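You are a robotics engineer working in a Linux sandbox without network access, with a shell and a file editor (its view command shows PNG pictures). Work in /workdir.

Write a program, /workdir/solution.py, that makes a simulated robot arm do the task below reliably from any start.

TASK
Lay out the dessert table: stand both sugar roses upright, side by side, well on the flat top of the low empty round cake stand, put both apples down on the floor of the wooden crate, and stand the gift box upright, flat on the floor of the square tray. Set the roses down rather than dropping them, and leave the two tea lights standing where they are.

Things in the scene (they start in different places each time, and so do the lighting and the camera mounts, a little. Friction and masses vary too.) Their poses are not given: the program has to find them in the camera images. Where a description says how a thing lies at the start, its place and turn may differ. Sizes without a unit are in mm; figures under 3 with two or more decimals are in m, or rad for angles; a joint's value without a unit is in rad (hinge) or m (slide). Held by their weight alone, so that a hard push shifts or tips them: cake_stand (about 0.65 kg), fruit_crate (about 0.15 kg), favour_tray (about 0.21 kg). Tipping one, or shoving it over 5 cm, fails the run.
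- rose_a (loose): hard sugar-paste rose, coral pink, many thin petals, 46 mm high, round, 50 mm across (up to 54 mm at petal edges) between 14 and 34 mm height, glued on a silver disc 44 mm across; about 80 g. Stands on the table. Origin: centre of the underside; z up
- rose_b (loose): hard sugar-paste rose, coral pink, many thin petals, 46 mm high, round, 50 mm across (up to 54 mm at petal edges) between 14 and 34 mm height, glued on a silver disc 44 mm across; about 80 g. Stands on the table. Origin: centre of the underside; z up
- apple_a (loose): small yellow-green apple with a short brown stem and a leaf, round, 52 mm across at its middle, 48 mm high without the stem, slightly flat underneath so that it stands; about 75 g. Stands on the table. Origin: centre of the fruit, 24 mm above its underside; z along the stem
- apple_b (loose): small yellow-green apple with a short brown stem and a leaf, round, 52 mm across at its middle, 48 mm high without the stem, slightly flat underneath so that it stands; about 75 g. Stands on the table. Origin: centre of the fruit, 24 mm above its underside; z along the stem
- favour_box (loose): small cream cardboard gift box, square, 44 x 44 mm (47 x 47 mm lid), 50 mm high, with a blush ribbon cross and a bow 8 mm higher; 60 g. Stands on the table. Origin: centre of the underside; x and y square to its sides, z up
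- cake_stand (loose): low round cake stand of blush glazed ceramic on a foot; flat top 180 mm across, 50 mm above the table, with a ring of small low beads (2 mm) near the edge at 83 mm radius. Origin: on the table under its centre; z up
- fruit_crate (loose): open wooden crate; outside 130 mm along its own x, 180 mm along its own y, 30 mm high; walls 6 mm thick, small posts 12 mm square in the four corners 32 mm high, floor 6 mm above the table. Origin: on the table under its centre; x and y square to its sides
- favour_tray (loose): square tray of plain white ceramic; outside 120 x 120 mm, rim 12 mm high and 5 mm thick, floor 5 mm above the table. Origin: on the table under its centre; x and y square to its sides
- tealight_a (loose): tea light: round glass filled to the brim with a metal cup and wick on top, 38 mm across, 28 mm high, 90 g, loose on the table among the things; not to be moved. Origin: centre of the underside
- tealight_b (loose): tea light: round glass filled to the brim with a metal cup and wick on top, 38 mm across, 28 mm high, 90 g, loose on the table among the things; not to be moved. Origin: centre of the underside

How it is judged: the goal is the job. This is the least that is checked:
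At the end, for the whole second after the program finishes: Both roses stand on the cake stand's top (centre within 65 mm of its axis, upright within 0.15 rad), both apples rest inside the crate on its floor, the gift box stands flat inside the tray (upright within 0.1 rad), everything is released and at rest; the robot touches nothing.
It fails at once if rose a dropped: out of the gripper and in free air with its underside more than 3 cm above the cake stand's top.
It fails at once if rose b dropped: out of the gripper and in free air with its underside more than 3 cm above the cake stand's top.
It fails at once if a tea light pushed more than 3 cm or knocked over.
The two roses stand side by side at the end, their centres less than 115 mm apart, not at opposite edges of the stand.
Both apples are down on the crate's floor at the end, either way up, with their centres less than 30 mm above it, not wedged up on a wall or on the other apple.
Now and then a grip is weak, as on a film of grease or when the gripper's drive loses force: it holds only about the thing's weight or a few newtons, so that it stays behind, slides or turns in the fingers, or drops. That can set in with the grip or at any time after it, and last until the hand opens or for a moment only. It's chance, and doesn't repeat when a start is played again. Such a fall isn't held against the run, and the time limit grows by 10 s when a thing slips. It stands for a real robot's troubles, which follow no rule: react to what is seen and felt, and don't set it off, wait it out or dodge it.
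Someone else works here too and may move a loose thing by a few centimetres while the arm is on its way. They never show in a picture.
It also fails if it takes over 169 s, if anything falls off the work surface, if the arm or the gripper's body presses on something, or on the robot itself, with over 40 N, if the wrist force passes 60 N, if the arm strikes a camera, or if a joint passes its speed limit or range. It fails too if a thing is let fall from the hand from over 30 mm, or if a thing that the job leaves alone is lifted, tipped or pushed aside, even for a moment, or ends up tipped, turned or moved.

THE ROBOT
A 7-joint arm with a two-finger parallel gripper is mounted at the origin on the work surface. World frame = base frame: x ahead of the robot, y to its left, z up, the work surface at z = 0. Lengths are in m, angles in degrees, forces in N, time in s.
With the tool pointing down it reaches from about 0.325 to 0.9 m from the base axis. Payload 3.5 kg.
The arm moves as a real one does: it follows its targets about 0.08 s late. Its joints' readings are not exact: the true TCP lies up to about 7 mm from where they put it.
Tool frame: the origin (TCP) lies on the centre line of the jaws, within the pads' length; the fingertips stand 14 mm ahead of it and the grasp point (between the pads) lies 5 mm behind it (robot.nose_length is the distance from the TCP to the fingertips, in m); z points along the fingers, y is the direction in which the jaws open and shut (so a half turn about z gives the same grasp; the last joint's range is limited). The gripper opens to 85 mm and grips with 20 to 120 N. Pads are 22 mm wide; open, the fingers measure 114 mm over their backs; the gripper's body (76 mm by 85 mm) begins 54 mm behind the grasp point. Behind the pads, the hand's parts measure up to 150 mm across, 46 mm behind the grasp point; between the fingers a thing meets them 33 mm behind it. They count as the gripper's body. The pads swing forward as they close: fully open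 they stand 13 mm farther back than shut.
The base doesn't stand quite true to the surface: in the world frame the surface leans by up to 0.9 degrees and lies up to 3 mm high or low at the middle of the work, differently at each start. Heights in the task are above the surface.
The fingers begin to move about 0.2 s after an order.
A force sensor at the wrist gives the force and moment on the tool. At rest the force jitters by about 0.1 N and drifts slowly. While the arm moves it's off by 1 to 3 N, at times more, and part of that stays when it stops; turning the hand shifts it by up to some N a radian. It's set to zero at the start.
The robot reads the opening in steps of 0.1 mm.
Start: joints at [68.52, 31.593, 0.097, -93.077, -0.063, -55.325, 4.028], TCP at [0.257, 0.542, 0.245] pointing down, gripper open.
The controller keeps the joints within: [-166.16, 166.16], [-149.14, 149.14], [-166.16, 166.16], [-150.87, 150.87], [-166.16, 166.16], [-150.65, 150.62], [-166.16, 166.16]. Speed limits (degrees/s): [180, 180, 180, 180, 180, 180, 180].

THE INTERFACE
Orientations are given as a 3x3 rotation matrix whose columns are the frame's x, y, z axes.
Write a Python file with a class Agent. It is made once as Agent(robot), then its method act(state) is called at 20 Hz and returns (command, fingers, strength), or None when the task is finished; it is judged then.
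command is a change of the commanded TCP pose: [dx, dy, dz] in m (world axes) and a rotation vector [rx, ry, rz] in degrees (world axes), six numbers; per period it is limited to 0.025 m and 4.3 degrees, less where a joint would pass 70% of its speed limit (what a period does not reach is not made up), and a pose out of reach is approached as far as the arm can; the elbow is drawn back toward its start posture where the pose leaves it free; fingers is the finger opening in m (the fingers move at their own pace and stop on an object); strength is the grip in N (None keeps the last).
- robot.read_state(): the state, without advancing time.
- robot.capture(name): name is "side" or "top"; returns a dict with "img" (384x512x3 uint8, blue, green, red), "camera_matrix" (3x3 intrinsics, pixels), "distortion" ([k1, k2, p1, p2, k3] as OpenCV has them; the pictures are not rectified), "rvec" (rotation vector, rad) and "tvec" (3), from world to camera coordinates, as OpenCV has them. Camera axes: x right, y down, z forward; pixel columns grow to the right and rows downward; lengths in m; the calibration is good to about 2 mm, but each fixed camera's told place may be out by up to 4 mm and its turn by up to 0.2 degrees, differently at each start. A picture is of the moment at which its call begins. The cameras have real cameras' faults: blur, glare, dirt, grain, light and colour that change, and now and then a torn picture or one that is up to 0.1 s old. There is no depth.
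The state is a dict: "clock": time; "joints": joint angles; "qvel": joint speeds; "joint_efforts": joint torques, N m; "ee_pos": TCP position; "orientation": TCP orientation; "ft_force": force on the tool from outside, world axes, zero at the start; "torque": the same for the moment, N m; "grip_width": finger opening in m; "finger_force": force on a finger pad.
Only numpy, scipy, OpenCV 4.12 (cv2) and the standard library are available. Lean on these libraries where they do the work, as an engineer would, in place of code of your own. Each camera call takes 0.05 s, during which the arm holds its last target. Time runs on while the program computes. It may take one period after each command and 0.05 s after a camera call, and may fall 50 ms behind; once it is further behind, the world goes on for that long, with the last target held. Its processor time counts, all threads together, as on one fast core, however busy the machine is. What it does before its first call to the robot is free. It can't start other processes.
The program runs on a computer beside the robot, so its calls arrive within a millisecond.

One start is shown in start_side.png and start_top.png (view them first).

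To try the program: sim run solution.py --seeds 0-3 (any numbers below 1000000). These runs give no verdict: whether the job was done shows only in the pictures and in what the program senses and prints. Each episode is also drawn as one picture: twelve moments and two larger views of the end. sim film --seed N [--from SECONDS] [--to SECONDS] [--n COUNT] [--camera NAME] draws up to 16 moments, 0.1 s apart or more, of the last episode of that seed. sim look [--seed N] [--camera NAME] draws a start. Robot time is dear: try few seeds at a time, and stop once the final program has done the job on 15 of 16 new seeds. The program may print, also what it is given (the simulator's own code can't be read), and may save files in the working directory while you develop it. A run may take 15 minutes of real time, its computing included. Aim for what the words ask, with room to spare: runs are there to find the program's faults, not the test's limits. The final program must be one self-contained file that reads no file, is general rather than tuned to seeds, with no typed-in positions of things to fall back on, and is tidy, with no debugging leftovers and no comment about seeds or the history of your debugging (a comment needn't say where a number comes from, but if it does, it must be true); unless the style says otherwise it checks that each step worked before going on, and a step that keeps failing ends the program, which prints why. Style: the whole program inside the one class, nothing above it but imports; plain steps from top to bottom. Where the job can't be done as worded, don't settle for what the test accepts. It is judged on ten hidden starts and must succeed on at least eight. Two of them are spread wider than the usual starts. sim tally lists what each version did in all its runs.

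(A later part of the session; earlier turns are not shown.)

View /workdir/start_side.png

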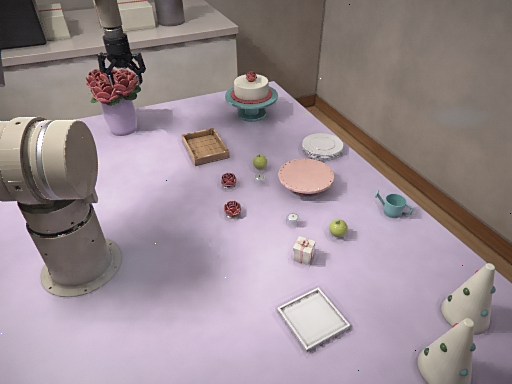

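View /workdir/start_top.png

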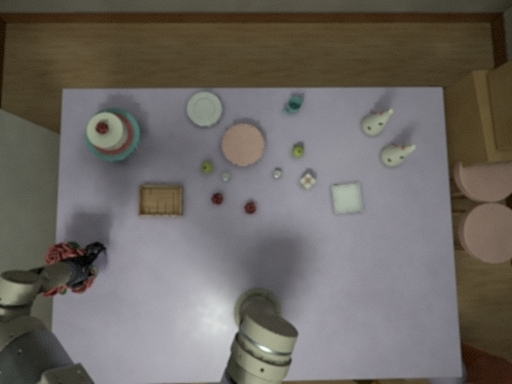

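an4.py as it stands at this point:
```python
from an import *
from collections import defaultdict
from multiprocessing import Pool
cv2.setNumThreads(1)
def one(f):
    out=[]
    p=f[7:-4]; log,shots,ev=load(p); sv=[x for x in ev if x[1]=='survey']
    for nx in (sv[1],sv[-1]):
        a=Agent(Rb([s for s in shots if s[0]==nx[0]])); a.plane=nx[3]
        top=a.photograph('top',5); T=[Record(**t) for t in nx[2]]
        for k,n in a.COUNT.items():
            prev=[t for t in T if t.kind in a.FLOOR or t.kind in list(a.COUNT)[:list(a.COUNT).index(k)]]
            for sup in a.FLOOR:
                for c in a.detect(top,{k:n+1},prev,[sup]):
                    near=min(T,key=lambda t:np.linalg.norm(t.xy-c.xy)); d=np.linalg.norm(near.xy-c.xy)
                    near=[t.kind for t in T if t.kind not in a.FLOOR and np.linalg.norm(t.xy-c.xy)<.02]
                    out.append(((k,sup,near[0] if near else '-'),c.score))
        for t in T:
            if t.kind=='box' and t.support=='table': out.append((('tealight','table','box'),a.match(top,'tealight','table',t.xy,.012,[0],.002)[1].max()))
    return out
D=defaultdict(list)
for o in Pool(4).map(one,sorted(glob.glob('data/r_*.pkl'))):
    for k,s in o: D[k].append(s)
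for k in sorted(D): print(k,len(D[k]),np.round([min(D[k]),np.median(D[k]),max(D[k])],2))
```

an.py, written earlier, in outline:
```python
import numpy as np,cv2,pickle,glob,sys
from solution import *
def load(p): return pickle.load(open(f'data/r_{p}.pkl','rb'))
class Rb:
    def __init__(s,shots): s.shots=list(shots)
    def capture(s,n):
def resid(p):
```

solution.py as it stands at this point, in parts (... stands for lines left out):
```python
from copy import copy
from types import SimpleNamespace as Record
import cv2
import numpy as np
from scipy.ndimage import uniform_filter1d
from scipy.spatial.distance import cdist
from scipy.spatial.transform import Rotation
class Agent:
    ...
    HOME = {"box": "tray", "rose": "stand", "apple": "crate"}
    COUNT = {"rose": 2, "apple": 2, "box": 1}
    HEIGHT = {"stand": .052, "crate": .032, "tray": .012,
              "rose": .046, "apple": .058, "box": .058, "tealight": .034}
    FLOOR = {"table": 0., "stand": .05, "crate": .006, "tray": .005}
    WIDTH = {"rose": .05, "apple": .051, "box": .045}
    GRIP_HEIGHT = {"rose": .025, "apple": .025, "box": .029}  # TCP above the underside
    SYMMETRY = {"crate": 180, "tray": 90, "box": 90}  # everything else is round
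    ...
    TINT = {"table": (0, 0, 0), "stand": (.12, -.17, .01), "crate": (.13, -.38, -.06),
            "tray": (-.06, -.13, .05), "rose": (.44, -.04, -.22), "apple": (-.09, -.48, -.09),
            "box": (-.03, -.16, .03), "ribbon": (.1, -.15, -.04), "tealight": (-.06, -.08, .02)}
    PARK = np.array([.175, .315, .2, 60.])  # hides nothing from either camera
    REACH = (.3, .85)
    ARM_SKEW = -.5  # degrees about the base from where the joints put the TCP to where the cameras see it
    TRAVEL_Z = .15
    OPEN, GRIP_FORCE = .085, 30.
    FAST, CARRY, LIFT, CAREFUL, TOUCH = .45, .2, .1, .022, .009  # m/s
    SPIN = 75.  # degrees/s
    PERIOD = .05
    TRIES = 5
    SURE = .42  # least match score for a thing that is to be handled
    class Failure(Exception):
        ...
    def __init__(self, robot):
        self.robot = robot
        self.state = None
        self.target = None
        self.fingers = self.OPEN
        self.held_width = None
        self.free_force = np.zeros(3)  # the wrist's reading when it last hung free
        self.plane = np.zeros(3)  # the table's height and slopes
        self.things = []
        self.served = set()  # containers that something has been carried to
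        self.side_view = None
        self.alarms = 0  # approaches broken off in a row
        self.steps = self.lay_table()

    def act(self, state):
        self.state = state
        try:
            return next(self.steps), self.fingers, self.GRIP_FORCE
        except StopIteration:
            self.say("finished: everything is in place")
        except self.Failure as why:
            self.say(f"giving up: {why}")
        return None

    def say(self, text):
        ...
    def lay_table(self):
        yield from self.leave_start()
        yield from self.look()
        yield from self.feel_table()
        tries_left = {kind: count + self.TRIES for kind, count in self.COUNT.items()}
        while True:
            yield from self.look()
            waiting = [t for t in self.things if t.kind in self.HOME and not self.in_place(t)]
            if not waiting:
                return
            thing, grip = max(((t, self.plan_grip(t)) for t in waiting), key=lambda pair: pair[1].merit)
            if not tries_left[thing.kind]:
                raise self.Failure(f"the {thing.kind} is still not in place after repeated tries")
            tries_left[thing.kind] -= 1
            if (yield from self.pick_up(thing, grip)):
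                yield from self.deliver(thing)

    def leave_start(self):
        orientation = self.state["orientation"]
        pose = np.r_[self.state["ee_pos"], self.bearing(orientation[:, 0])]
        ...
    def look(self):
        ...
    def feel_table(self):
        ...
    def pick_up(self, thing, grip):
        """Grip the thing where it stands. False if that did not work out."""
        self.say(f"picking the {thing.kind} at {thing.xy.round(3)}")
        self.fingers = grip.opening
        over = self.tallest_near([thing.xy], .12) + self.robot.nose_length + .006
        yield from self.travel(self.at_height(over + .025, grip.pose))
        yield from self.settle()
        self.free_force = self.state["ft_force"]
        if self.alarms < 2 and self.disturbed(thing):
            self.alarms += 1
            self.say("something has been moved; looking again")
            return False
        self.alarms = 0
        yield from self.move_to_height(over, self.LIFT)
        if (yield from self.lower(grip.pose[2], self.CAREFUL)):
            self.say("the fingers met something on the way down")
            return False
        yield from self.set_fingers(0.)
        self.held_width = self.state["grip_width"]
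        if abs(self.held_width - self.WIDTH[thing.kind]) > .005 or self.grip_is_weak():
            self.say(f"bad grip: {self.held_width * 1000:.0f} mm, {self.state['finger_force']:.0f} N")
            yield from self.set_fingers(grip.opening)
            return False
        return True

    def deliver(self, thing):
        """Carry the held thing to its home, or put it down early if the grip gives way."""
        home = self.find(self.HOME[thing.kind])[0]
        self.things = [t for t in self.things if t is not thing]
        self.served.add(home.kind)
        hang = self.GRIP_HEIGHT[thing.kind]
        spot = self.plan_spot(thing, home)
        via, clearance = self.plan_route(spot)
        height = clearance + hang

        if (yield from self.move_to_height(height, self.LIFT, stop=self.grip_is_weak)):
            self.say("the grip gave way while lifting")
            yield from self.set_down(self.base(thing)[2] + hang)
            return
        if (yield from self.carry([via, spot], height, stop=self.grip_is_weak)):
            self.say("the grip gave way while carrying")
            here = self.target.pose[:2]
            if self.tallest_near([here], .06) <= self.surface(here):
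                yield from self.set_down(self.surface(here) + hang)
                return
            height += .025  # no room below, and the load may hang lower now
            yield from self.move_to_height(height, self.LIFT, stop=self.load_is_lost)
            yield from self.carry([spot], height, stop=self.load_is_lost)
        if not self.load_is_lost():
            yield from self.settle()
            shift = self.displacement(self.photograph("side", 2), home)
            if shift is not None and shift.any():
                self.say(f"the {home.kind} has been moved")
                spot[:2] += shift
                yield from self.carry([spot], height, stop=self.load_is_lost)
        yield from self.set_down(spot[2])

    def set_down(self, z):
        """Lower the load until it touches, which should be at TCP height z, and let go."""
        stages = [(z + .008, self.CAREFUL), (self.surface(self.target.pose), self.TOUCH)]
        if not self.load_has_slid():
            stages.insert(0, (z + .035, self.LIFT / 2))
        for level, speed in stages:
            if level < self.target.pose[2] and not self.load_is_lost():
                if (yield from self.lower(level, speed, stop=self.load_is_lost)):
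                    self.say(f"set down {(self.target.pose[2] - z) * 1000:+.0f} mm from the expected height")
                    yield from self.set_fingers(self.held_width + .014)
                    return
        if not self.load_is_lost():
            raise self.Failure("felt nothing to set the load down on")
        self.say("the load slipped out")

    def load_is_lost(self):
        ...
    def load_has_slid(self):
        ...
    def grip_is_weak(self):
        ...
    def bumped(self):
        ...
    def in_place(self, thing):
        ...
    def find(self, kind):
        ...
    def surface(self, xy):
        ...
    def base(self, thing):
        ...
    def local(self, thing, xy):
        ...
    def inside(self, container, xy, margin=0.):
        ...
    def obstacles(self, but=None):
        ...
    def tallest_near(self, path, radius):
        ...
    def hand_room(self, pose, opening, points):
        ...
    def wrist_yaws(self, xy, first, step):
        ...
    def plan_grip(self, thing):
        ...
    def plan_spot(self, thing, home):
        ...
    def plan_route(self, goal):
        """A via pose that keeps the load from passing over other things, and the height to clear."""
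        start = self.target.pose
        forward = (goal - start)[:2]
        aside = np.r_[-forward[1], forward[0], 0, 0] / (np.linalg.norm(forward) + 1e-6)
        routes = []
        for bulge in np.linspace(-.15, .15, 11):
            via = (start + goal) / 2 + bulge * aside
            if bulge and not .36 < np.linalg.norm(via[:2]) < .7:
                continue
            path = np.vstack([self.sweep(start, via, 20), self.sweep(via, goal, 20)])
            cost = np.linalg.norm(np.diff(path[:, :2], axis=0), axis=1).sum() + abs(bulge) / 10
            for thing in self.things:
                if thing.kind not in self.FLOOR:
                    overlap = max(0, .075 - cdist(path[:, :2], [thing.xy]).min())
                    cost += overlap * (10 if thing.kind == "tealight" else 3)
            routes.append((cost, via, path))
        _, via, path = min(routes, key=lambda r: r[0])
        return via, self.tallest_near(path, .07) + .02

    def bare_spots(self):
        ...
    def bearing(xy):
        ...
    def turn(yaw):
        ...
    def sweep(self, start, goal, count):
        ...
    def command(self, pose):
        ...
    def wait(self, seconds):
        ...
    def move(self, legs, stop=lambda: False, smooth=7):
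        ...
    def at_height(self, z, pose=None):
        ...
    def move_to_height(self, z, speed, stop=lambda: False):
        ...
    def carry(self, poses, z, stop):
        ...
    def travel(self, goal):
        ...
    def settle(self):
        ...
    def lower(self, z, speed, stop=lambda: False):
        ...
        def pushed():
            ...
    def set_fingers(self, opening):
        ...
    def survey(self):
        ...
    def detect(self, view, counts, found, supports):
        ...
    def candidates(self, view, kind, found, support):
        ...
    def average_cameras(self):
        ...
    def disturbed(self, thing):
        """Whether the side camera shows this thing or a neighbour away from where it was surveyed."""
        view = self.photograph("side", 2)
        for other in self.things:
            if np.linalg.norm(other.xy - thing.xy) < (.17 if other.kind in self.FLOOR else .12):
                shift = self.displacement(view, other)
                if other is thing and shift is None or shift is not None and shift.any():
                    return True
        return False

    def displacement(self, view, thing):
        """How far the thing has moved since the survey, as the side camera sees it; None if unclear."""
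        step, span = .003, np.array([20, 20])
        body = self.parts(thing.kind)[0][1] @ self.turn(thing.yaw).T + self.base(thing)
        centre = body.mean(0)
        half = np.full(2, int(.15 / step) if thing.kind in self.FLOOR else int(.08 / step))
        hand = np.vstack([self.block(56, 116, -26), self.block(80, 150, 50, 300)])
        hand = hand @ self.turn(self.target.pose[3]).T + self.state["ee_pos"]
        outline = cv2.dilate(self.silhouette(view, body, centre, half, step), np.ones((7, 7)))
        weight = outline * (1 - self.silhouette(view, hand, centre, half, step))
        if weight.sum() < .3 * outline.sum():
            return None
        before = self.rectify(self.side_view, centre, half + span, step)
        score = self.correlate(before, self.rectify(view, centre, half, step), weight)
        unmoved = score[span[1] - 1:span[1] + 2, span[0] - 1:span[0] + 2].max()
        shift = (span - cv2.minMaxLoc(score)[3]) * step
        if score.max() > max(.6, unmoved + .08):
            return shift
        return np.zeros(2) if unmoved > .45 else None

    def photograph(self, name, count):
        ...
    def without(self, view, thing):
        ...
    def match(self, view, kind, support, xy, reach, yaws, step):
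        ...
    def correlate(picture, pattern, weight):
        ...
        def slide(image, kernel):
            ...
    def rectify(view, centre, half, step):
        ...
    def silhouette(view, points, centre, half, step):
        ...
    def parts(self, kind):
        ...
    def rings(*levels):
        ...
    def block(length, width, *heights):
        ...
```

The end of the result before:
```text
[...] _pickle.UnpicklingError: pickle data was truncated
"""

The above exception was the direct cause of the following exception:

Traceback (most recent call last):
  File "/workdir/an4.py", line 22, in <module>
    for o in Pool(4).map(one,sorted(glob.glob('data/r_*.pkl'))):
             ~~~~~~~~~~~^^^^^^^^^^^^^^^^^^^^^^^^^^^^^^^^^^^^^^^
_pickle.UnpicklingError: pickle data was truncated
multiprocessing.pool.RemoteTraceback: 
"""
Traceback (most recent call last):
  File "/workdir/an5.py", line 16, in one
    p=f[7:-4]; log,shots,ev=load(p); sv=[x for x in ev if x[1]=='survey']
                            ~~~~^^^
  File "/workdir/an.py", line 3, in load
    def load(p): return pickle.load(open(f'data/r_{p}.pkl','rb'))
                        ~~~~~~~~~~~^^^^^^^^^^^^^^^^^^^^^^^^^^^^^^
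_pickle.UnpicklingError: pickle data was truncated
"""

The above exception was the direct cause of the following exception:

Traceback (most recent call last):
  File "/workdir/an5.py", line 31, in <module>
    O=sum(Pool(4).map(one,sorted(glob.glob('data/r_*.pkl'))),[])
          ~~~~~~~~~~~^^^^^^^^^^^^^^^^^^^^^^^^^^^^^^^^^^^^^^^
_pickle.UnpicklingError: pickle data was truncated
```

```bash
cd /workdir; ls -lS data | head -4; rm $(ls -S data/r_*.pkl | head -1); python3 an4.py | grep -v "'-'"; python3 an5.py
```

```text
total 900308
-rw-r--r-- 1 agent agent 67108864 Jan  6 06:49 r_10828.pkl
-rw-r--r-- 1 agent agent 58093010 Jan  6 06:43 r_572.pkl
-rw-r--r-- 1 agent agent 58007244 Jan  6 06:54 r_23197.pkl
('apple', 'crate', 'apple') 27 [0.03 0.73 0.8 ]
('apple', 'table', 'apple') 38 [0.84 0.87 0.9 ]
('apple', 'table', 'box') 19 [0.36 0.44 0.52]
('apple', 'table', 'tealight') 23 [0.16 0.29 0.36]
('box', 'table', 'box') 19 [0.7  0.78 0.85]
('box', 'table', 'tealight') 13 [0.21 0.26 0.31]
('box', 'tray', 'box') 13 [0.42 0.54 0.75]
('rose', 'stand', 'rose') 30 [0.69 0.82 0.86]
('rose', 'table', 'rose') 34 [0.65 0.88 0.91]
('rose', 'tray', 'box') 16 [-0.01  0.2   0.22]
('tealight', 'table', 'box') 19 [0.28 0.32 0.37]
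120 [  0.838    0.0175 180.       0.757    0.001  180.    ]
rose 23197 42.5917 table [  0.638   0.067 220.      0.729   0.004  20.   ]
rose 23197 124.1333 stand [  0.7     0.057 260.      0.591   0.008  20.   ]
rose 12633 1.55 table [  0.882   0.03  140.      0.859   0.003 240.   ]
rose 23197 106.7083 table [  0.776   0.029 220.      0.794   0.002  80.   ]
rose 572 131.125 stand [  0.836   0.029 220.      0.782   0.003 200.   ]
rose 10824 36.1167 stand [  0.842   0.027 320.      0.721  -0.004 140.   ]
rose 10824 36.1167 stand [  0.842   0.027 320.      0.721  -0.004 140.   ]
rose 10825 1.65 table [  0.885   0.027 140.      0.86    0.001  60.   ]
rose 11570 93.5833 stand [  0.811   0.027 100.      0.758  -0.003 140.   ]
rose 11570 112.2417 stand [  0.809   0.027 100.      0.757  -0.003 140.   ]
rose 23197 42.5917 table [  0.638   0.067 220.      0.729   0.004  20.   ]
rose 23197 124.1333 stand [  0.7     0.057 260.      0.591   0.008  20.   ]
rose 23197 106.7083 table [  0.776   0.029 220.      0.794   0.002  80.   ]
rose 23197 124.1333 stand [  0.813   0.027 340.      0.589   0.005   0.   ]
rose 23197 1.65 table [  0.877   0.023   0.      0.799  -0.011 220.   ]
rose 23197 106.7083 stand [  0.813   0.023 340.      0.731  -0.004 100.   ]
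rose 23197 42.5917 table [  0.877   0.019   0.      0.783  -0.013 220.   ]
rose 23197 1.65 table [  0.874   0.014 200.      0.839  -0.002 240.   ]
60 [  0.7005  -0.0105 201.       0.436    0.043  259.5   ]
box 12633 109.6083 tray [  0.509   0.069 258.      0.564   0.002 258.   ]
box 23197 106.7083 tray [ 0.437  0.057 75.     0.51  -0.    75.   ]
box 23197 124.1333 tray [ 0.431  0.057 75.     0.536 -0.009 75.   ]
box 27790 1.55 table [  0.677   0.043 234.      0.435   0.073 234.   ]
box 10824 2.25 table [  0.678   0.038 234.      0.431   0.077 234.   ]
box 10824 18.7167 table [  0.683   0.038 234.      0.43    0.076 234.   ]
box 27790 56.1583 table [  0.686   0.038 234.      0.424   0.076 234.   ]
box 27790 101.9417 table [  0.688   0.036 228.      0.366   0.085 228.   ]
box 10824 36.1167 table [  0.693   0.034 234.      0.411   0.084 234.   ]
box 10824 36.1167 table [  0.693   0.034 234.      0.411   0.084 234.   ]
```

```bash
cd /workdir; cat > an6.py <<'E'
from an import *
from multiprocessing import Pool
cv2.setNumThreads(1)
def one(f):
    out=[]
    p=f[7:-4]; log,shots,ev=load(p); sv=[x for x in ev if x[1]=='survey']
    for nx in sv:
        a=Agent(Rb([s for s in shots if s[0]==nx[0]])); a.plane=nx[3]
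        top=a.photograph('top',5); T=[Record(**t) for t in nx[2]]
        for t in T:
            if t.kind in('rose','box'):
                g,s,_=a.match(top,t.kind,t.support,t.xy,.012,[t.yaw],.002); t.xy=g[s.argmax()]
                P=a.rectify(top,a.base(t)+[0,0,.03 if t.kind=='rose' else .052],np.array([20,20]),.002); r=np.hypot(*np.mgrid[-20:21,-20:21])*2
                if t.kind=='rose':
                    c=P[r<16].mean(0)-np.median(P[(r>32)&(r<40)],0)+a.TINT[t.support]; out.append((t.kind,p,nx[0],t.support,np.round([c[2]/c[0],*c],2)))
                else:
                    c=P[r<7].mean(0)-P[(r>14)&(r<20)].mean(0); out.append((t.kind,p,nx[0],t.support,np.round([c[2]-c[0],*c],3)))
    return out
np.set_printoptions(suppress=True)
O=sum(Pool(4).map(one,sorted(glob.glob('data/r_*.pkl'))),[])
for k in('rose','box'):
    o=sorted([x for x in O if x[0]==k],key=lambda x:-x[4][0]); print(len(o),np.median([x[4] for x in o],0))
    for x in o[:16]: print(*x)
E
python3 an6.py
```

```text
218 [-0.41  0.52 -0.11 -0.22]
rose 23197 124.1333 stand [-0.23  0.41 -0.13 -0.1 ]
rose 12633 89.875 stand [-0.3   0.7  -0.1  -0.21]
rose 23197 72.2583 table [-0.3   0.4  -0.09 -0.12]
rose 23197 87.7083 table [-0.3   0.4  -0.1  -0.12]
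rose 12633 109.6083 stand [-0.31  0.69 -0.13 -0.22]
rose 27788 75.0417 stand [-0.31  0.58 -0.14 -0.18]
rose 27788 92.725 stand [-0.31  0.58 -0.14 -0.18]
rose 27788 108.0583 stand [-0.31  0.58 -0.14 -0.18]
rose 10825 41.875 stand [-0.32  0.76 -0.14 -0.25]
rose 10825 41.875 stand [-0.32  0.73 -0.11 -0.23]
rose 12633 70.8167 stand [-0.32  0.72 -0.13 -0.23]
rose 19439 86.5167 stand [-0.32  0.48 -0.13 -0.15]
rose 19439 104.4167 stand [-0.32  0.47 -0.13 -0.15]
rose 23197 42.5917 table [-0.32  0.4  -0.09 -0.13]
rose 23197 56.4 table [-0.32  0.4  -0.1  -0.13]
rose 23197 106.7083 table [-0.32  0.4  -0.1  -0.13]
109 [-0.139  0.08  -0.024 -0.061]
box 23196 95.3917 table [-0.069  0.037 -0.03  -0.032]
box 23196 2.25 table [-0.079  0.043 -0.036 -0.035]
box 23196 67.975 table [-0.084  0.045 -0.038 -0.039]
box 23196 82.7417 table [-0.09   0.047 -0.031 -0.043]
box 23196 21.1667 table [-0.095  0.053 -0.042 -0.042]
box 23196 35.6833 table [-0.1    0.054 -0.032 -0.046]
box 23196 47.475 table [-0.111  0.057 -0.032 -0.055]
box 23196 135.3167 tray [-0.114  0.061  0.007 -0.053]
box 27790 1.55 table [-0.115  0.071 -0.025 -0.045]
box 27790 39.375 table [-0.115  0.069 -0.025 -0.046]
box 27790 72.2917 table [-0.115  0.069 -0.022 -0.046]
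box 27790 23.1 table [-0.116  0.072 -0.024 -0.044]
box 23196 117.5417 tray [-0.119  0.063  0.008 -0.056]
box 27790 90.575 table [-0.119  0.071 -0.023 -0.048]
box 27790 56.1583 table [-0.12   0.071 -0.023 -0.048]
box 14076 109.3083 tray [-0.123  0.078 -0.012 -0.045]
```

```bash
cd /workdir; python3 - <<'E'
s=open('solution.py').read()
def rep(a,b,n=1):
    global s
    assert s.count(a)==n,(a,s.count(a))
    s=s.replace(a,b)
rep('(10 if thing.kind == "tealight" else 3)','(12 if thing.kind == "tealight" else 6)')
rep('''        hand = np.vstack([self.block(56, 116, -26), self.block(80, 150, 50, 300)])
''','''        tips = self.block(56, 84, -30) if self.fingers == 0 else self.block(26, 116, -6)
        hand = np.vstack([tips, self.block(80, 150, 50, 300)])
''')
rep('over + .025, grip','over + .03, grip')
rep('''                if other is thing and shift is None or shift is not None and shift.any():
                    return True
''','''                if shift is not None and shift.any():
                    return True
                if shift is None and other is thing and not self.alarms:
                    return True
''')
rep('something has been moved; looking again','something may have been moved; looking again')
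rep('''            self.say("finished: everything is in place")
''','''            self.say("finished: everything is in its place")
            for kind in sorted(self.fallen - {"apple"}):
                self.say(f"please check that the {kind} is upright: it fell, and the cameras cannot tell")
''')
rep('''        self.side_view = None
''','''        self.fallen = set()  # kinds of thing that slipped out of the hand
        self.side_view = None
''')
rep('''                yield from self.deliver(thing)
''','''                yield from self.deliver(thing)
                if self.load_is_lost():
                    self.say(f"the {thing.kind} slipped out")
                    self.fallen.add(thing.kind)
''')
rep('''        self.say("the load slipped out")
''','')
open('solution.py','w').write(s)
E
sed -n 1,420p solution.py
```

```text
from copy import copy
from types import SimpleNamespace as Record

import cv2
import numpy as np
from scipy.ndimage import uniform_filter1d
from scipy.spatial.distance import cdist
from scipy.spatial.transform import Rotation


class Agent:
    """Lays out the dessert table: look, move one thing, look again, until all is in place.

    Steps are generators that yield one arm command per control period.
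    A pose is [x, y, z, yaw] of the TCP, pointing down; the jaws shut square to the yaw.
    """

    HOME = {"box": "tray", "rose": "stand", "apple": "crate"}
    COUNT = {"rose": 2, "apple": 2, "box": 1}
    HEIGHT = {"stand": .052, "crate": .032, "tray": .012,
              "rose": .046, "apple": .058, "box": .058, "tealight": .034}
    FLOOR = {"table": 0., "stand": .05, "crate": .006, "tray": .005}
    WIDTH = {"rose": .05, "apple": .051, "box": .045}
    GRIP_HEIGHT = {"rose": .025, "apple": .025, "box": .029}  # TCP above the underside
    SYMMETRY = {"crate": 180, "tray": 90, "box": 90}  # everything else is round
    # Colours relative to the table: log(red/green), log(blue/green), log(brightness) / 4.
    TINT = {"table": (0, 0, 0), "stand": (.12, -.17, .01), "crate": (.13, -.38, -.06),
            "tray": (-.06, -.13, .05), "rose": (.44, -.04, -.22), "apple": (-.09, -.48, -.09),
            "box": (-.03, -.16, .03), "ribbon": (.1, -.15, -.04), "tealight": (-.06, -.08, .02)}

    PARK = np.array([.175, .315, .2, 60.])  # hides nothing from either camera
    REACH = (.3, .85)
    ARM_SKEW = -.5  # degrees about the base from where the joints put the TCP to where the cameras see it
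    TRAVEL_Z = .15
    OPEN, GRIP_FORCE = .085, 30.
    FAST, CARRY, LIFT, CAREFUL, TOUCH = .45, .2, .1, .022, .009  # m/s
    SPIN = 75.  # degrees/s
    PERIOD = .05
    TRIES = 5
    SURE = .42  # least match score for a thing that is to be handled

    class Failure(Exception):
        """A step keeps failing; the message says which."""

    def __init__(self, robot):
        self.robot = robot
        self.state = None
        self.target = None
        self.fingers = self.OPEN
        self.held_width = None
        self.free_force = np.zeros(3)  # the wrist's reading when it last hung free
        self.plane = np.zeros(3)  # the table's height and slopes
        self.things = []
        self.served = set()  # containers that something has been carried to
        self.fallen = set()  # kinds of thing that slipped out of the hand
        self.side_view = None
        self.alarms = 0  # approaches broken off in a row
        self.steps = self.lay_table()

    def act(self, state):
        self.state = state
        try:
            return next(self.steps), self.fingers, self.GRIP_FORCE
        except StopIteration:
            self.say("finished: everything is in its place")
            for kind in sorted(self.fallen - {"apple"}):
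                self.say(f"please check that the {kind} is upright: it fell, and the cameras cannot tell")
        except self.Failure as why:
            self.say(f"giving up: {why}")
        return None

    def say(self, text):
        print(f"{self.state['clock']:5.1f} s  {text}")

    # ------------------------------------------------------------------ the job

    def lay_table(self):
        yield from self.leave_start()
        yield from self.look()
        yield from self.feel_table()
        tries_left = {kind: count + self.TRIES for kind, count in self.COUNT.items()}
        while True:
            yield from self.look()
            waiting = [t for t in self.things if t.kind in self.HOME and not self.in_place(t)]
            if not waiting:
                return
            thing, grip = max(((t, self.plan_grip(t)) for t in waiting), key=lambda pair: pair[1].merit)
            if not tries_left[thing.kind]:
                raise self.Failure(f"the {thing.kind} is still not in place after repeated tries")
            tries_left[thing.kind] -= 1
            if (yield from self.pick_up(thing, grip)):
                yield from self.deliver(thing)
                if self.load_is_lost():
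                    self.say(f"the {thing.kind} slipped out")
                    self.fallen.add(thing.kind)

    def leave_start(self):
        orientation = self.state["orientation"]
        pose = np.r_[self.state["ee_pos"], self.bearing(orientation[:, 0])]
        self.target = Record(pose=pose, rotation=Rotation.from_matrix(orientation))
        yield from self.move_to_height(pose[2] + .05, self.FAST)
        yield from self.settle()

    def look(self):
        """Park the arm and find everything afresh."""
        yield from self.travel(self.PARK)
        for _ in range(self.TRIES):
            missing = self.survey()
            if not missing:
                return
            yield from self.wait(.5)
        raise self.Failure(f"cannot find the {missing}")

    def feel_table(self):
        """Touch the table at three bare spots and fit its plane as the arm measures it."""
        self.fingers = 0.
        rows, heights = [], []
        for xy in self.bare_spots():
            level = self.surface(xy) + self.robot.nose_length
            yield from self.travel(np.r_[xy, self.TRAVEL_Z, self.bearing(xy)])
            yield from self.move_to_height(level + .016, self.FAST / 2)
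            if not (yield from self.lower(level - .016, self.TOUCH)):
                raise self.Failure("the table is not where it should be")
            rows.append(np.r_[1, xy - (.5, 0)])
            heights.append(self.target.pose[2] - self.robot.nose_length)
            prior = np.diag(.001 / np.array([.005, .012, .012]))
            self.plane = np.linalg.lstsq(np.vstack(rows + [prior]), np.r_[heights, 0, 0, 0], rcond=None)[0]
        self.fingers = self.OPEN

    def pick_up(self, thing, grip):
        """Grip the thing where it stands. False if that did not work out."""
        self.say(f"picking the {thing.kind} at {thing.xy.round(3)}")
        self.fingers = grip.opening
        over = self.tallest_near([thing.xy], .12) + self.robot.nose_length + .006
        yield from self.travel(self.at_height(over + .03, grip.pose))
        yield from self.settle()
        self.free_force = self.state["ft_force"]
        if self.alarms < 2 and self.disturbed(thing):
            self.alarms += 1
            self.say("something may have been moved; looking again")
            return False
        self.alarms = 0
        yield from self.move_to_height(over, self.LIFT)
        if (yield from self.lower(grip.pose[2], self.CAREFUL)):
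            self.say("the fingers met something on the way down")
            return False
        yield from self.set_fingers(0.)
        self.held_width = self.state["grip_width"]
        if abs(self.held_width - self.WIDTH[thing.kind]) > .005 or self.grip_is_weak():
            self.say(f"bad grip: {self.held_width * 1000:.0f} mm, {self.state['finger_force']:.0f} N")
            yield from self.set_fingers(grip.opening)
            return False
        return True

    def deliver(self, thing):
        """Carry the held thing to its home, or put it down early if the grip gives way."""
        home = self.find(self.HOME[thing.kind])[0]
        self.things = [t for t in self.things if t is not thing]
        self.served.add(home.kind)
        hang = self.GRIP_HEIGHT[thing.kind]
        spot = self.plan_spot(thing, home)
        via, clearance = self.plan_route(spot)
        height = clearance + hang

        if (yield from self.move_to_height(height, self.LIFT, stop=self.grip_is_weak)):
            self.say("the grip gave way while lifting")
            yield from self.set_down(self.base(thing)[2] + hang)
            return
        if (yield from self.carry([via, spot], height, stop=self.grip_is_weak)):
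            self.say("the grip gave way while carrying")
            here = self.target.pose[:2]
            if self.tallest_near([here], .06) <= self.surface(here):
                yield from self.set_down(self.surface(here) + hang)
                return
            height += .025  # no room below, and the load may hang lower now
            yield from self.move_to_height(height, self.LIFT, stop=self.load_is_lost)
            yield from self.carry([spot], height, stop=self.load_is_lost)
        if not self.load_is_lost():
            yield from self.settle()
            shift = self.displacement(self.photograph("side", 2), home)
            if shift is not None and shift.any():
                self.say(f"the {home.kind} has been moved")
                spot[:2] += shift
                yield from self.carry([spot], height, stop=self.load_is_lost)
        yield from self.set_down(spot[2])

    def set_down(self, z):
        """Lower the load until it touches, which should be at TCP height z, and let go."""
        stages = [(z + .008, self.CAREFUL), (self.surface(self.target.pose), self.TOUCH)]
        if not self.load_has_slid():
            stages.insert(0, (z + .035, self.LIFT / 2))
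        for level, speed in stages:
            if level < self.target.pose[2] and not self.load_is_lost():
                if (yield from self.lower(level, speed, stop=self.load_is_lost)):
                    self.say(f"set down {(self.target.pose[2] - z) * 1000:+.0f} mm from the expected height")
                    yield from self.set_fingers(self.held_width + .014)
                    return
        if not self.load_is_lost():
            raise self.Failure("felt nothing to set the load down on")

    def load_is_lost(self):
        return self.state["grip_width"] < .005

    def load_has_slid(self):
        return self.state["grip_width"] < self.held_width - .002

    def grip_is_weak(self):
        return self.state["finger_force"] < self.GRIP_FORCE / 2 or self.load_has_slid()

    def bumped(self):
        return np.linalg.norm(self.state["ft_force"] - self.free_force) > 10

    def in_place(self, thing):
        if thing.support != self.HOME[thing.kind]:
            return False
        home = self.find(thing.support)[0]
        offset = np.abs(self.local(home, thing.xy))
        if thing.kind == "box":
            return offset.max() < .025
        if thing.kind == "apple":
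            return offset[0] < .04 and offset[1] < .065
        radius = np.linalg.norm(offset)
        mate = next(rose for rose in self.find("rose") if rose is not thing)
        if mate.support != "stand":
            return .02 < radius < .055  # off centre, so that the other one fits
        is_inner = radius < np.linalg.norm(mate.xy - home.xy)
        return radius < .055 and (is_inner or np.linalg.norm(mate.xy - thing.xy) < .1)

    # ----------------------------------------------------------------- planning

    def find(self, kind):
        return [t for t in self.things if t.kind == kind]

    def surface(self, xy):
        return self.plane @ np.r_[1, xy[0] - .5, xy[1]]

    def base(self, thing):
        return np.r_[thing.xy, self.surface(thing.xy) + self.FLOOR[thing.support]]

    def local(self, thing, xy):
        return (xy - thing.xy) @ self.turn(thing.yaw)[:2, :2]

    def inside(self, container, xy, margin=0.):
        offset = np.abs(self.local(container, xy))
        extent = self.parts(container.kind)[0][1][:, :2].max(0) + margin
        if container.kind == "stand":
            return np.linalg.norm(offset, axis=-1) < extent[0]
        return (offset < extent).all(-1)

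    def obstacles(self, but=None):
        """Points along the outlines of all things, each at the height of its thing's top."""
        shapes = {"stand": [self.rings((90, 0), (70, 0), (40, 0))], "tealight": [self.rings((23, 0))],
                  "crate": [self.block(130, 180, 0), self.block(118, 168, 0)],
                  "tray": [self.block(120, 120, 0), self.block(110, 110, 0)],
                  "box": [self.block(47, 47, 0)], "rose": [self.rings((27, 0))], "apple": [self.rings((26, 0))]}
        points = []
        for thing in self.things:
            if thing is not but:
                for corners in shapes[thing.kind]:
                    edge = np.linspace(corners, np.roll(corners, 1, 0), 128 // len(corners)).reshape(-1, 3)
                    points.append(edge @ self.turn(thing.yaw).T + self.base(thing) + [0, 0, self.HEIGHT[thing.kind]])
        return np.vstack(points)

    def tallest_near(self, path, radius):
        points = self.obstacles()
        near = cdist(points[:, :2], np.array(path)[:, :2]).min(1) < radius
        return points[near, 2].max(initial=self.surface(path[0]))

    def hand_room(self, pose, opening, points):
        """The gap between the hand at this pose and the nearest obstacle."""
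        across, along, rise = ((points - pose[:3]) @ self.turn(pose[3])).T
        half_width = np.interp(rise, [.01, .045, .055], [.011, .02, .043])
        half_length = opening / 2 + np.interp(rise, [.01, .045], [.0145, .033])
        beyond = np.c_[np.abs(across) - half_width, np.abs(along) - half_length]
        gaps = np.linalg.norm(beyond.clip(0), axis=1) + beyond.max(1).clip(None, 0)
        return gaps[rise > -self.robot.nose_length].min(initial=1.)

    def wrist_yaws(self, xy, first, step):
        """The yaws first + n * step that the last joint takes with ease at this place."""
        yaws = first % step + np.arange(-360, 360, step)
        return yaws[np.abs(yaws - self.bearing(xy)) <= 100]

    def plan_grip(self, thing):
        """The yaw and opening that leave the most room, both to the thing and to its neighbours."""
        points = self.obstacles(but=thing)
        position = self.base(thing) + [0, 0, self.GRIP_HEIGHT[thing.kind]]
        grips = []
        for yaw in self.wrist_yaws(thing.xy, thing.yaw, self.SYMMETRY.get(thing.kind, 10)):
            pose = np.r_[position, yaw]
            for opening in (self.OPEN, .079, .073, .067):
                room = self.hand_room(pose, opening, points)
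                play = (opening - self.WIDTH[thing.kind]) / 2
                merit = min(room, play, .016) + .2 * min(room, .03) - 1e-5 * abs(yaw)
                grips.append(Record(pose=pose, opening=opening, room=room, merit=merit))
        return max(grips, key=lambda g: g.merit)

    def plan_spot(self, thing, home):
        """The pose at which to set the held thing down."""
        mates = [t.xy for t in self.find(thing.kind) if t.support == home.kind]
        if thing.kind == "box":
            choices = [((0, 0), home.yaw, 90)]
        elif thing.kind == "apple":
            choices = [((0, y), home.yaw + 90, 180) for y in (-.038, .038, -.052, .052)]
        else:
            choices = [(r * self.turn(a)[:2, 0], a, 180) for a in range(0, 360, 15) for r in (.035, .046)]
        points = self.obstacles()
        spots = []
        for offset, first, step in choices:
            xy = home.xy + self.turn(home.yaw)[:2, :2] @ offset
            z = self.surface(xy) + self.FLOOR[home.kind] + self.GRIP_HEIGHT[thing.kind]
            apart = min([np.linalg.norm(xy - mate) for mate in mates], default=.07)
            for yaw in self.wrist_yaws(xy, first, step):
                pose = np.r_[xy, z, yaw]
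                room = self.hand_room(pose, self.WIDTH[thing.kind] + .012, points)
                merit = (min(room, .01) + min(apart, .07) - .3 * np.linalg.norm(offset)
                         - .05 * abs(apart - .07) + .01 * np.linalg.norm(xy - thing.xy)
                         - 1e-5 * abs(yaw - self.target.pose[3]))
                spots.append((merit, pose))
        return max(spots, key=lambda s: s[0])[1]

    def plan_route(self, goal):
        """A via pose that keeps the load from passing over other things, and the height to clear."""
        start = self.target.pose
        forward = (goal - start)[:2]
        aside = np.r_[-forward[1], forward[0], 0, 0] / (np.linalg.norm(forward) + 1e-6)
        routes = []
        for bulge in np.linspace(-.15, .15, 11):
            via = (start + goal) / 2 + bulge * aside
            if bulge and not .36 < np.linalg.norm(via[:2]) < .7:
                continue
            path = np.vstack([self.sweep(start, via, 20), self.sweep(via, goal, 20)])
            cost = np.linalg.norm(np.diff(path[:, :2], axis=0), axis=1).sum() + abs(bulge) / 10
            for thing in self.things:
                if thing.kind not in self.FLOOR:
                    overlap = max(0, .075 - cdist(path[:, :2], [thing.xy]).min())
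                    cost += overlap * (12 if thing.kind == "tealight" else 6)
            routes.append((cost, via, path))
        _, via, path = min(routes, key=lambda r: r[0])
        return via, self.tallest_near(path, .07) + .02

    def bare_spots(self):
        """Three places on the table, well clear of everything: left, far and right of the work."""
        grid = np.array([r * self.turn(a)[:2, 0] for r in np.arange(.38, .73, .02) for a in range(-44, 45, 2)])
        grid = grid[cdist(grid, self.obstacles()[:, :2]).min(1) > .08]
        spots = []
        for wish in ((.45, .3), (.7, 0), (.45, -.3)):
            if len(grid):
                spots.append(grid[cdist(grid, [wish]).argmin()])
                grid = grid[cdist(grid, spots).min(1) > .15]
        return spots

    # ------------------------------------------------------------------- motion

    @staticmethod
    def bearing(xy):
        return np.degrees(np.arctan2(xy[1], xy[0]))

    @staticmethod
    def turn(yaw):
        cos, sin = np.cos(np.radians(yaw)), np.sin(np.radians(yaw))
        return np.array([[cos, -sin, 0], [sin, cos, 0], [0, 0, 1]])

    def sweep(self, start, goal, count):
        """Poses from start to goal that swing round the arm's base rather than cutting across it."""
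        path = np.linspace(start, goal, count + 1)[1:]
        ends = [(np.linalg.norm(p[:2]), np.arctan2(p[1], p[0])) for p in (start, goal)]
        radius, angle = np.linspace(*ends, count + 1)[1:].T
        path[:, :2] = np.c_[radius * np.cos(angle), radius * np.sin(angle)]
        return path

    def command(self, pose):
        rotation = Rotation.from_euler("ZX", [pose[3], 180], degrees=True)
        step = np.r_[(pose - self.target.pose)[:3], (rotation * self.target.rotation.inv()).as_rotvec(degrees=True)]
        self.target = Record(pose=np.array(pose), rotation=rotation)
        return step

    def wait(self, seconds):
        for _ in range(round(seconds / self.PERIOD)):
            yield np.zeros(6)

    def move(self, legs, stop=lambda: False, smooth=7):
        """Run through (pose, speed) legs with rounded corners. True if stop() cut it short."""
        path = [self.target.pose] * smooth
        for goal, speed in legs:
            start = path[-1]
            strides = np.linalg.norm(np.diff(self.sweep(start, goal, 20)[:, :3], axis=0), axis=1)
            seconds = max(20 * strides.max() / speed, abs(goal[3] - start[3]) / self.SPIN)
            path.extend(self.sweep(start, goal, int(seconds / self.PERIOD) + 1))
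        path = uniform_filter1d(path + path[-1:] * (smooth // 2), smooth, axis=0, mode="nearest")
        for pose in path[smooth - smooth // 2:]:
            if stop():
                return True
            yield self.command(pose)
        return False

    def at_height(self, z, pose=None):
        pose = self.target.pose if pose is None else pose
        return np.r_[pose[:2], z, pose[3]]

    def move_to_height(self, z, speed, stop=lambda: False):
        return (yield from self.move([(self.at_height(z), speed)], stop))

    def carry(self, poses, z, stop):
        legs = [(self.at_height(z, pose), self.CARRY) for pose in poses]
        return (yield from self.move(legs, lambda: stop() or self.bumped()))

    def travel(self, goal):
        """Go to the goal with an empty hand, over everything on the table."""
        if np.allclose(self.target.pose, goal):
            return
        z = self.target.pose[2]
        legs = [(self.at_height(z + .05), self.LIFT * 1.5)] if z < self.TRAVEL_Z - .05 else []
        legs += [(self.at_height(max(z, self.TRAVEL_Z + .01)), self.FAST / 2),
                 (self.at_height(max(goal[2], self.TRAVEL_Z), goal), self.FAST), (goal, self.FAST / 2)]
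        yield from self.move(legs)

    def settle(self):
        """Let the arm catch up, and send again whatever part of the motion it left out."""
        for _ in range(self.TRIES):
            yield from self.wait(.2)
```

```bash
cd /workdir; sed -i 's/self.tallest_near(path, .07) + .02/self.tallest_near(path, .085) + .02/; s/level + .016/level + .018/; s/level - .016/level - .018/' solution.py; sed -i 's/    """Lays out the dessert table: look, move one thing, look again, until all is in place./&/' solution.py
cat > mont.py <<'E'
import cv2,numpy as np,glob,sys,os
T=[]
for s in sys.argv[1:]:
    f=max(glob.glob(f'pics/film_*_{s}.png'),key=os.path.getmtime); im=cv2.imread(f)[675:]
    a=np.hstack([im[100:330,100:510],im[110:450,770:1190][:,:][:230] if 0 else cv2.resize(im[110:450,770:1190],(420,340))[:0].reshape(0,0,3)]) if 0 else None
    top=cv2.resize(im[100:320,100:510],None,fx=2,fy=2,interpolation=cv2.INTER_CUBIC); side=cv2.resize(im[110:450,770:1190],(544,440),interpolation=cv2.INTER_CUBIC)
    t=np.hstack([top,side]); cv2.putText(t,s,(5,25),0,.9,(0,255,255),2); T.append(t)
cv2.imwrite('a.png',np.vstack(T))
E
sim run solution.py --seeds 100-103 | cut -c1-220; python3 mont.py 100 101 102 103
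```

View /workdir/a.png

```text
seed 100: ran (109.19 s, 3.39 s of it while the program computed)
  peaks (forces smoothed over 0.04 s; joint_speed as a share of its limit): {'wrist_N': 15.71, 'joint_speed': 0.36}
  printed:
     21.1 s  picking the apple at [ 0.626 -0.298]
     37.8 s  set down -4 mm from the expected height
     40.7 s  picking the rose at [0.575 0.267]
     53.2 s  set down -0 mm from the expected height
     55.4 s  picking the apple at [0.671 0.23 ]
     70.0 s  set down -1 mm from the expected height
     73.0 s  picking the rose at [ 0.521 -0.116]
     88.9 s  set down -0 mm from the expected height
     90.9 s  picking the box at [ 0.53  -0.224]
    103.2 s  set down -0 mm from the expected height
    107.1 s  finished: everything is in its place
seed 101: ran (128.43 s, 4.23 s of it while the program computed)
  peaks (forces smoothed over 0.04 s; joint_speed as a share of its limit): {'wrist_N': 11.51, 'joint_speed': 0.37}
  printed:
     21.2 s  picking the rose at [0.488 0.264]
     33.5 s  set down -6 mm from the expected height
     35.7 s  picking the apple at [0.507 0.117]
     51.6 s  set down +2 mm from the expected height
     55.8 s  picking the apple at [ 0.462 -0.105]
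     70.4 s  set down +1 mm from the expected height
     74.2 s  picking the box at [ 0.549 -0.188]
     82.6 s  the grip gave way while lifting
     85.4 s  set down -17 mm from the expected height
     88.9 s  picking the box at [ 0.55 -0.19]
    103.5 s  set down +1 mm from the expected height
    107.0 s  picking the rose at [ 0.575 -0.08 ]
    124.1 s  set down +1 mm from the expected height
    126.4 s  finished: everything is in its place
seed 102: ran (112.16 s, 3.21 s of it while the program computed)
  peaks (forces smoothed over 0.04 s; joint_speed as a share of its limit): {'wrist_N': 12.63, 'joint_speed': 0.38}; upsets: ['rose_a was moved 26 mm at 4.0 s']
  printed:
     21.1 s  picking the rose at [0.463 0.099]
     34.7 s  set down +0 mm from the expected height
     38.4 s  picking the apple at [ 0.556 -0.065]
     52.0 s  set down +0 mm from the expected height
     55.8 s  picking the box at [0.65  0.258]
     68.2 s  set down -0 mm from the expected height
     70.7 s  picking the rose at [0.546 0.198]
     86.4 s  set down +0 mm from the expected height
     90.3 s  picking the apple at [ 0.657 -0.285]
    106.3 s  set down -0 mm from the expected height
    109.9 s  finished: everything is in its place
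seed 103: ran (131.14 s, 3.94 s of it while the program computed)
  peaks (forces smoothed over 0.04 s; joint_speed as a share of its limit): {'wrist_N': 13.11, 'joint_speed': 0.36}; upsets: ['rose_a was moved 18 mm at 14.2 s']
  printed:
     21.6 s  picking the rose at [ 0.538 -0.245]
     29.7 s  the grip gave way while lifting
     32.1 s  set down -14 mm from the expected height
     35.8 s  picking the rose at [ 0.537 -0.235]
     49.5 s  set down +0 mm from the expected height
     53.3 s  picking the apple at [ 0.632 -0.247]
     70.6 s  set down +1 mm from the expected height
     73.2 s  picking the box at [0.483 0.24 ]
     87.8 s  set down +0 mm from the expected height
     91.2 s  picking the rose at [0.581 0.246]
    108.3 s  set down +1 mm from the expected height
    112.2 s  picking the apple at [0.532 0.128]
    126.4 s  set down +1 mm from the expected height
    128.9 s  finished: everything is in its place
seed 100 drawn, picture: /workdir/pics/film_41_100.png
seed 101 drawn, picture: /workdir/pics/film_41_101.png
seed 102 drawn, picture: /workdir/pics/film_41_102.png
seed 103 drawn, picture: /workdir/pics/film_41_103.png
4 run
```

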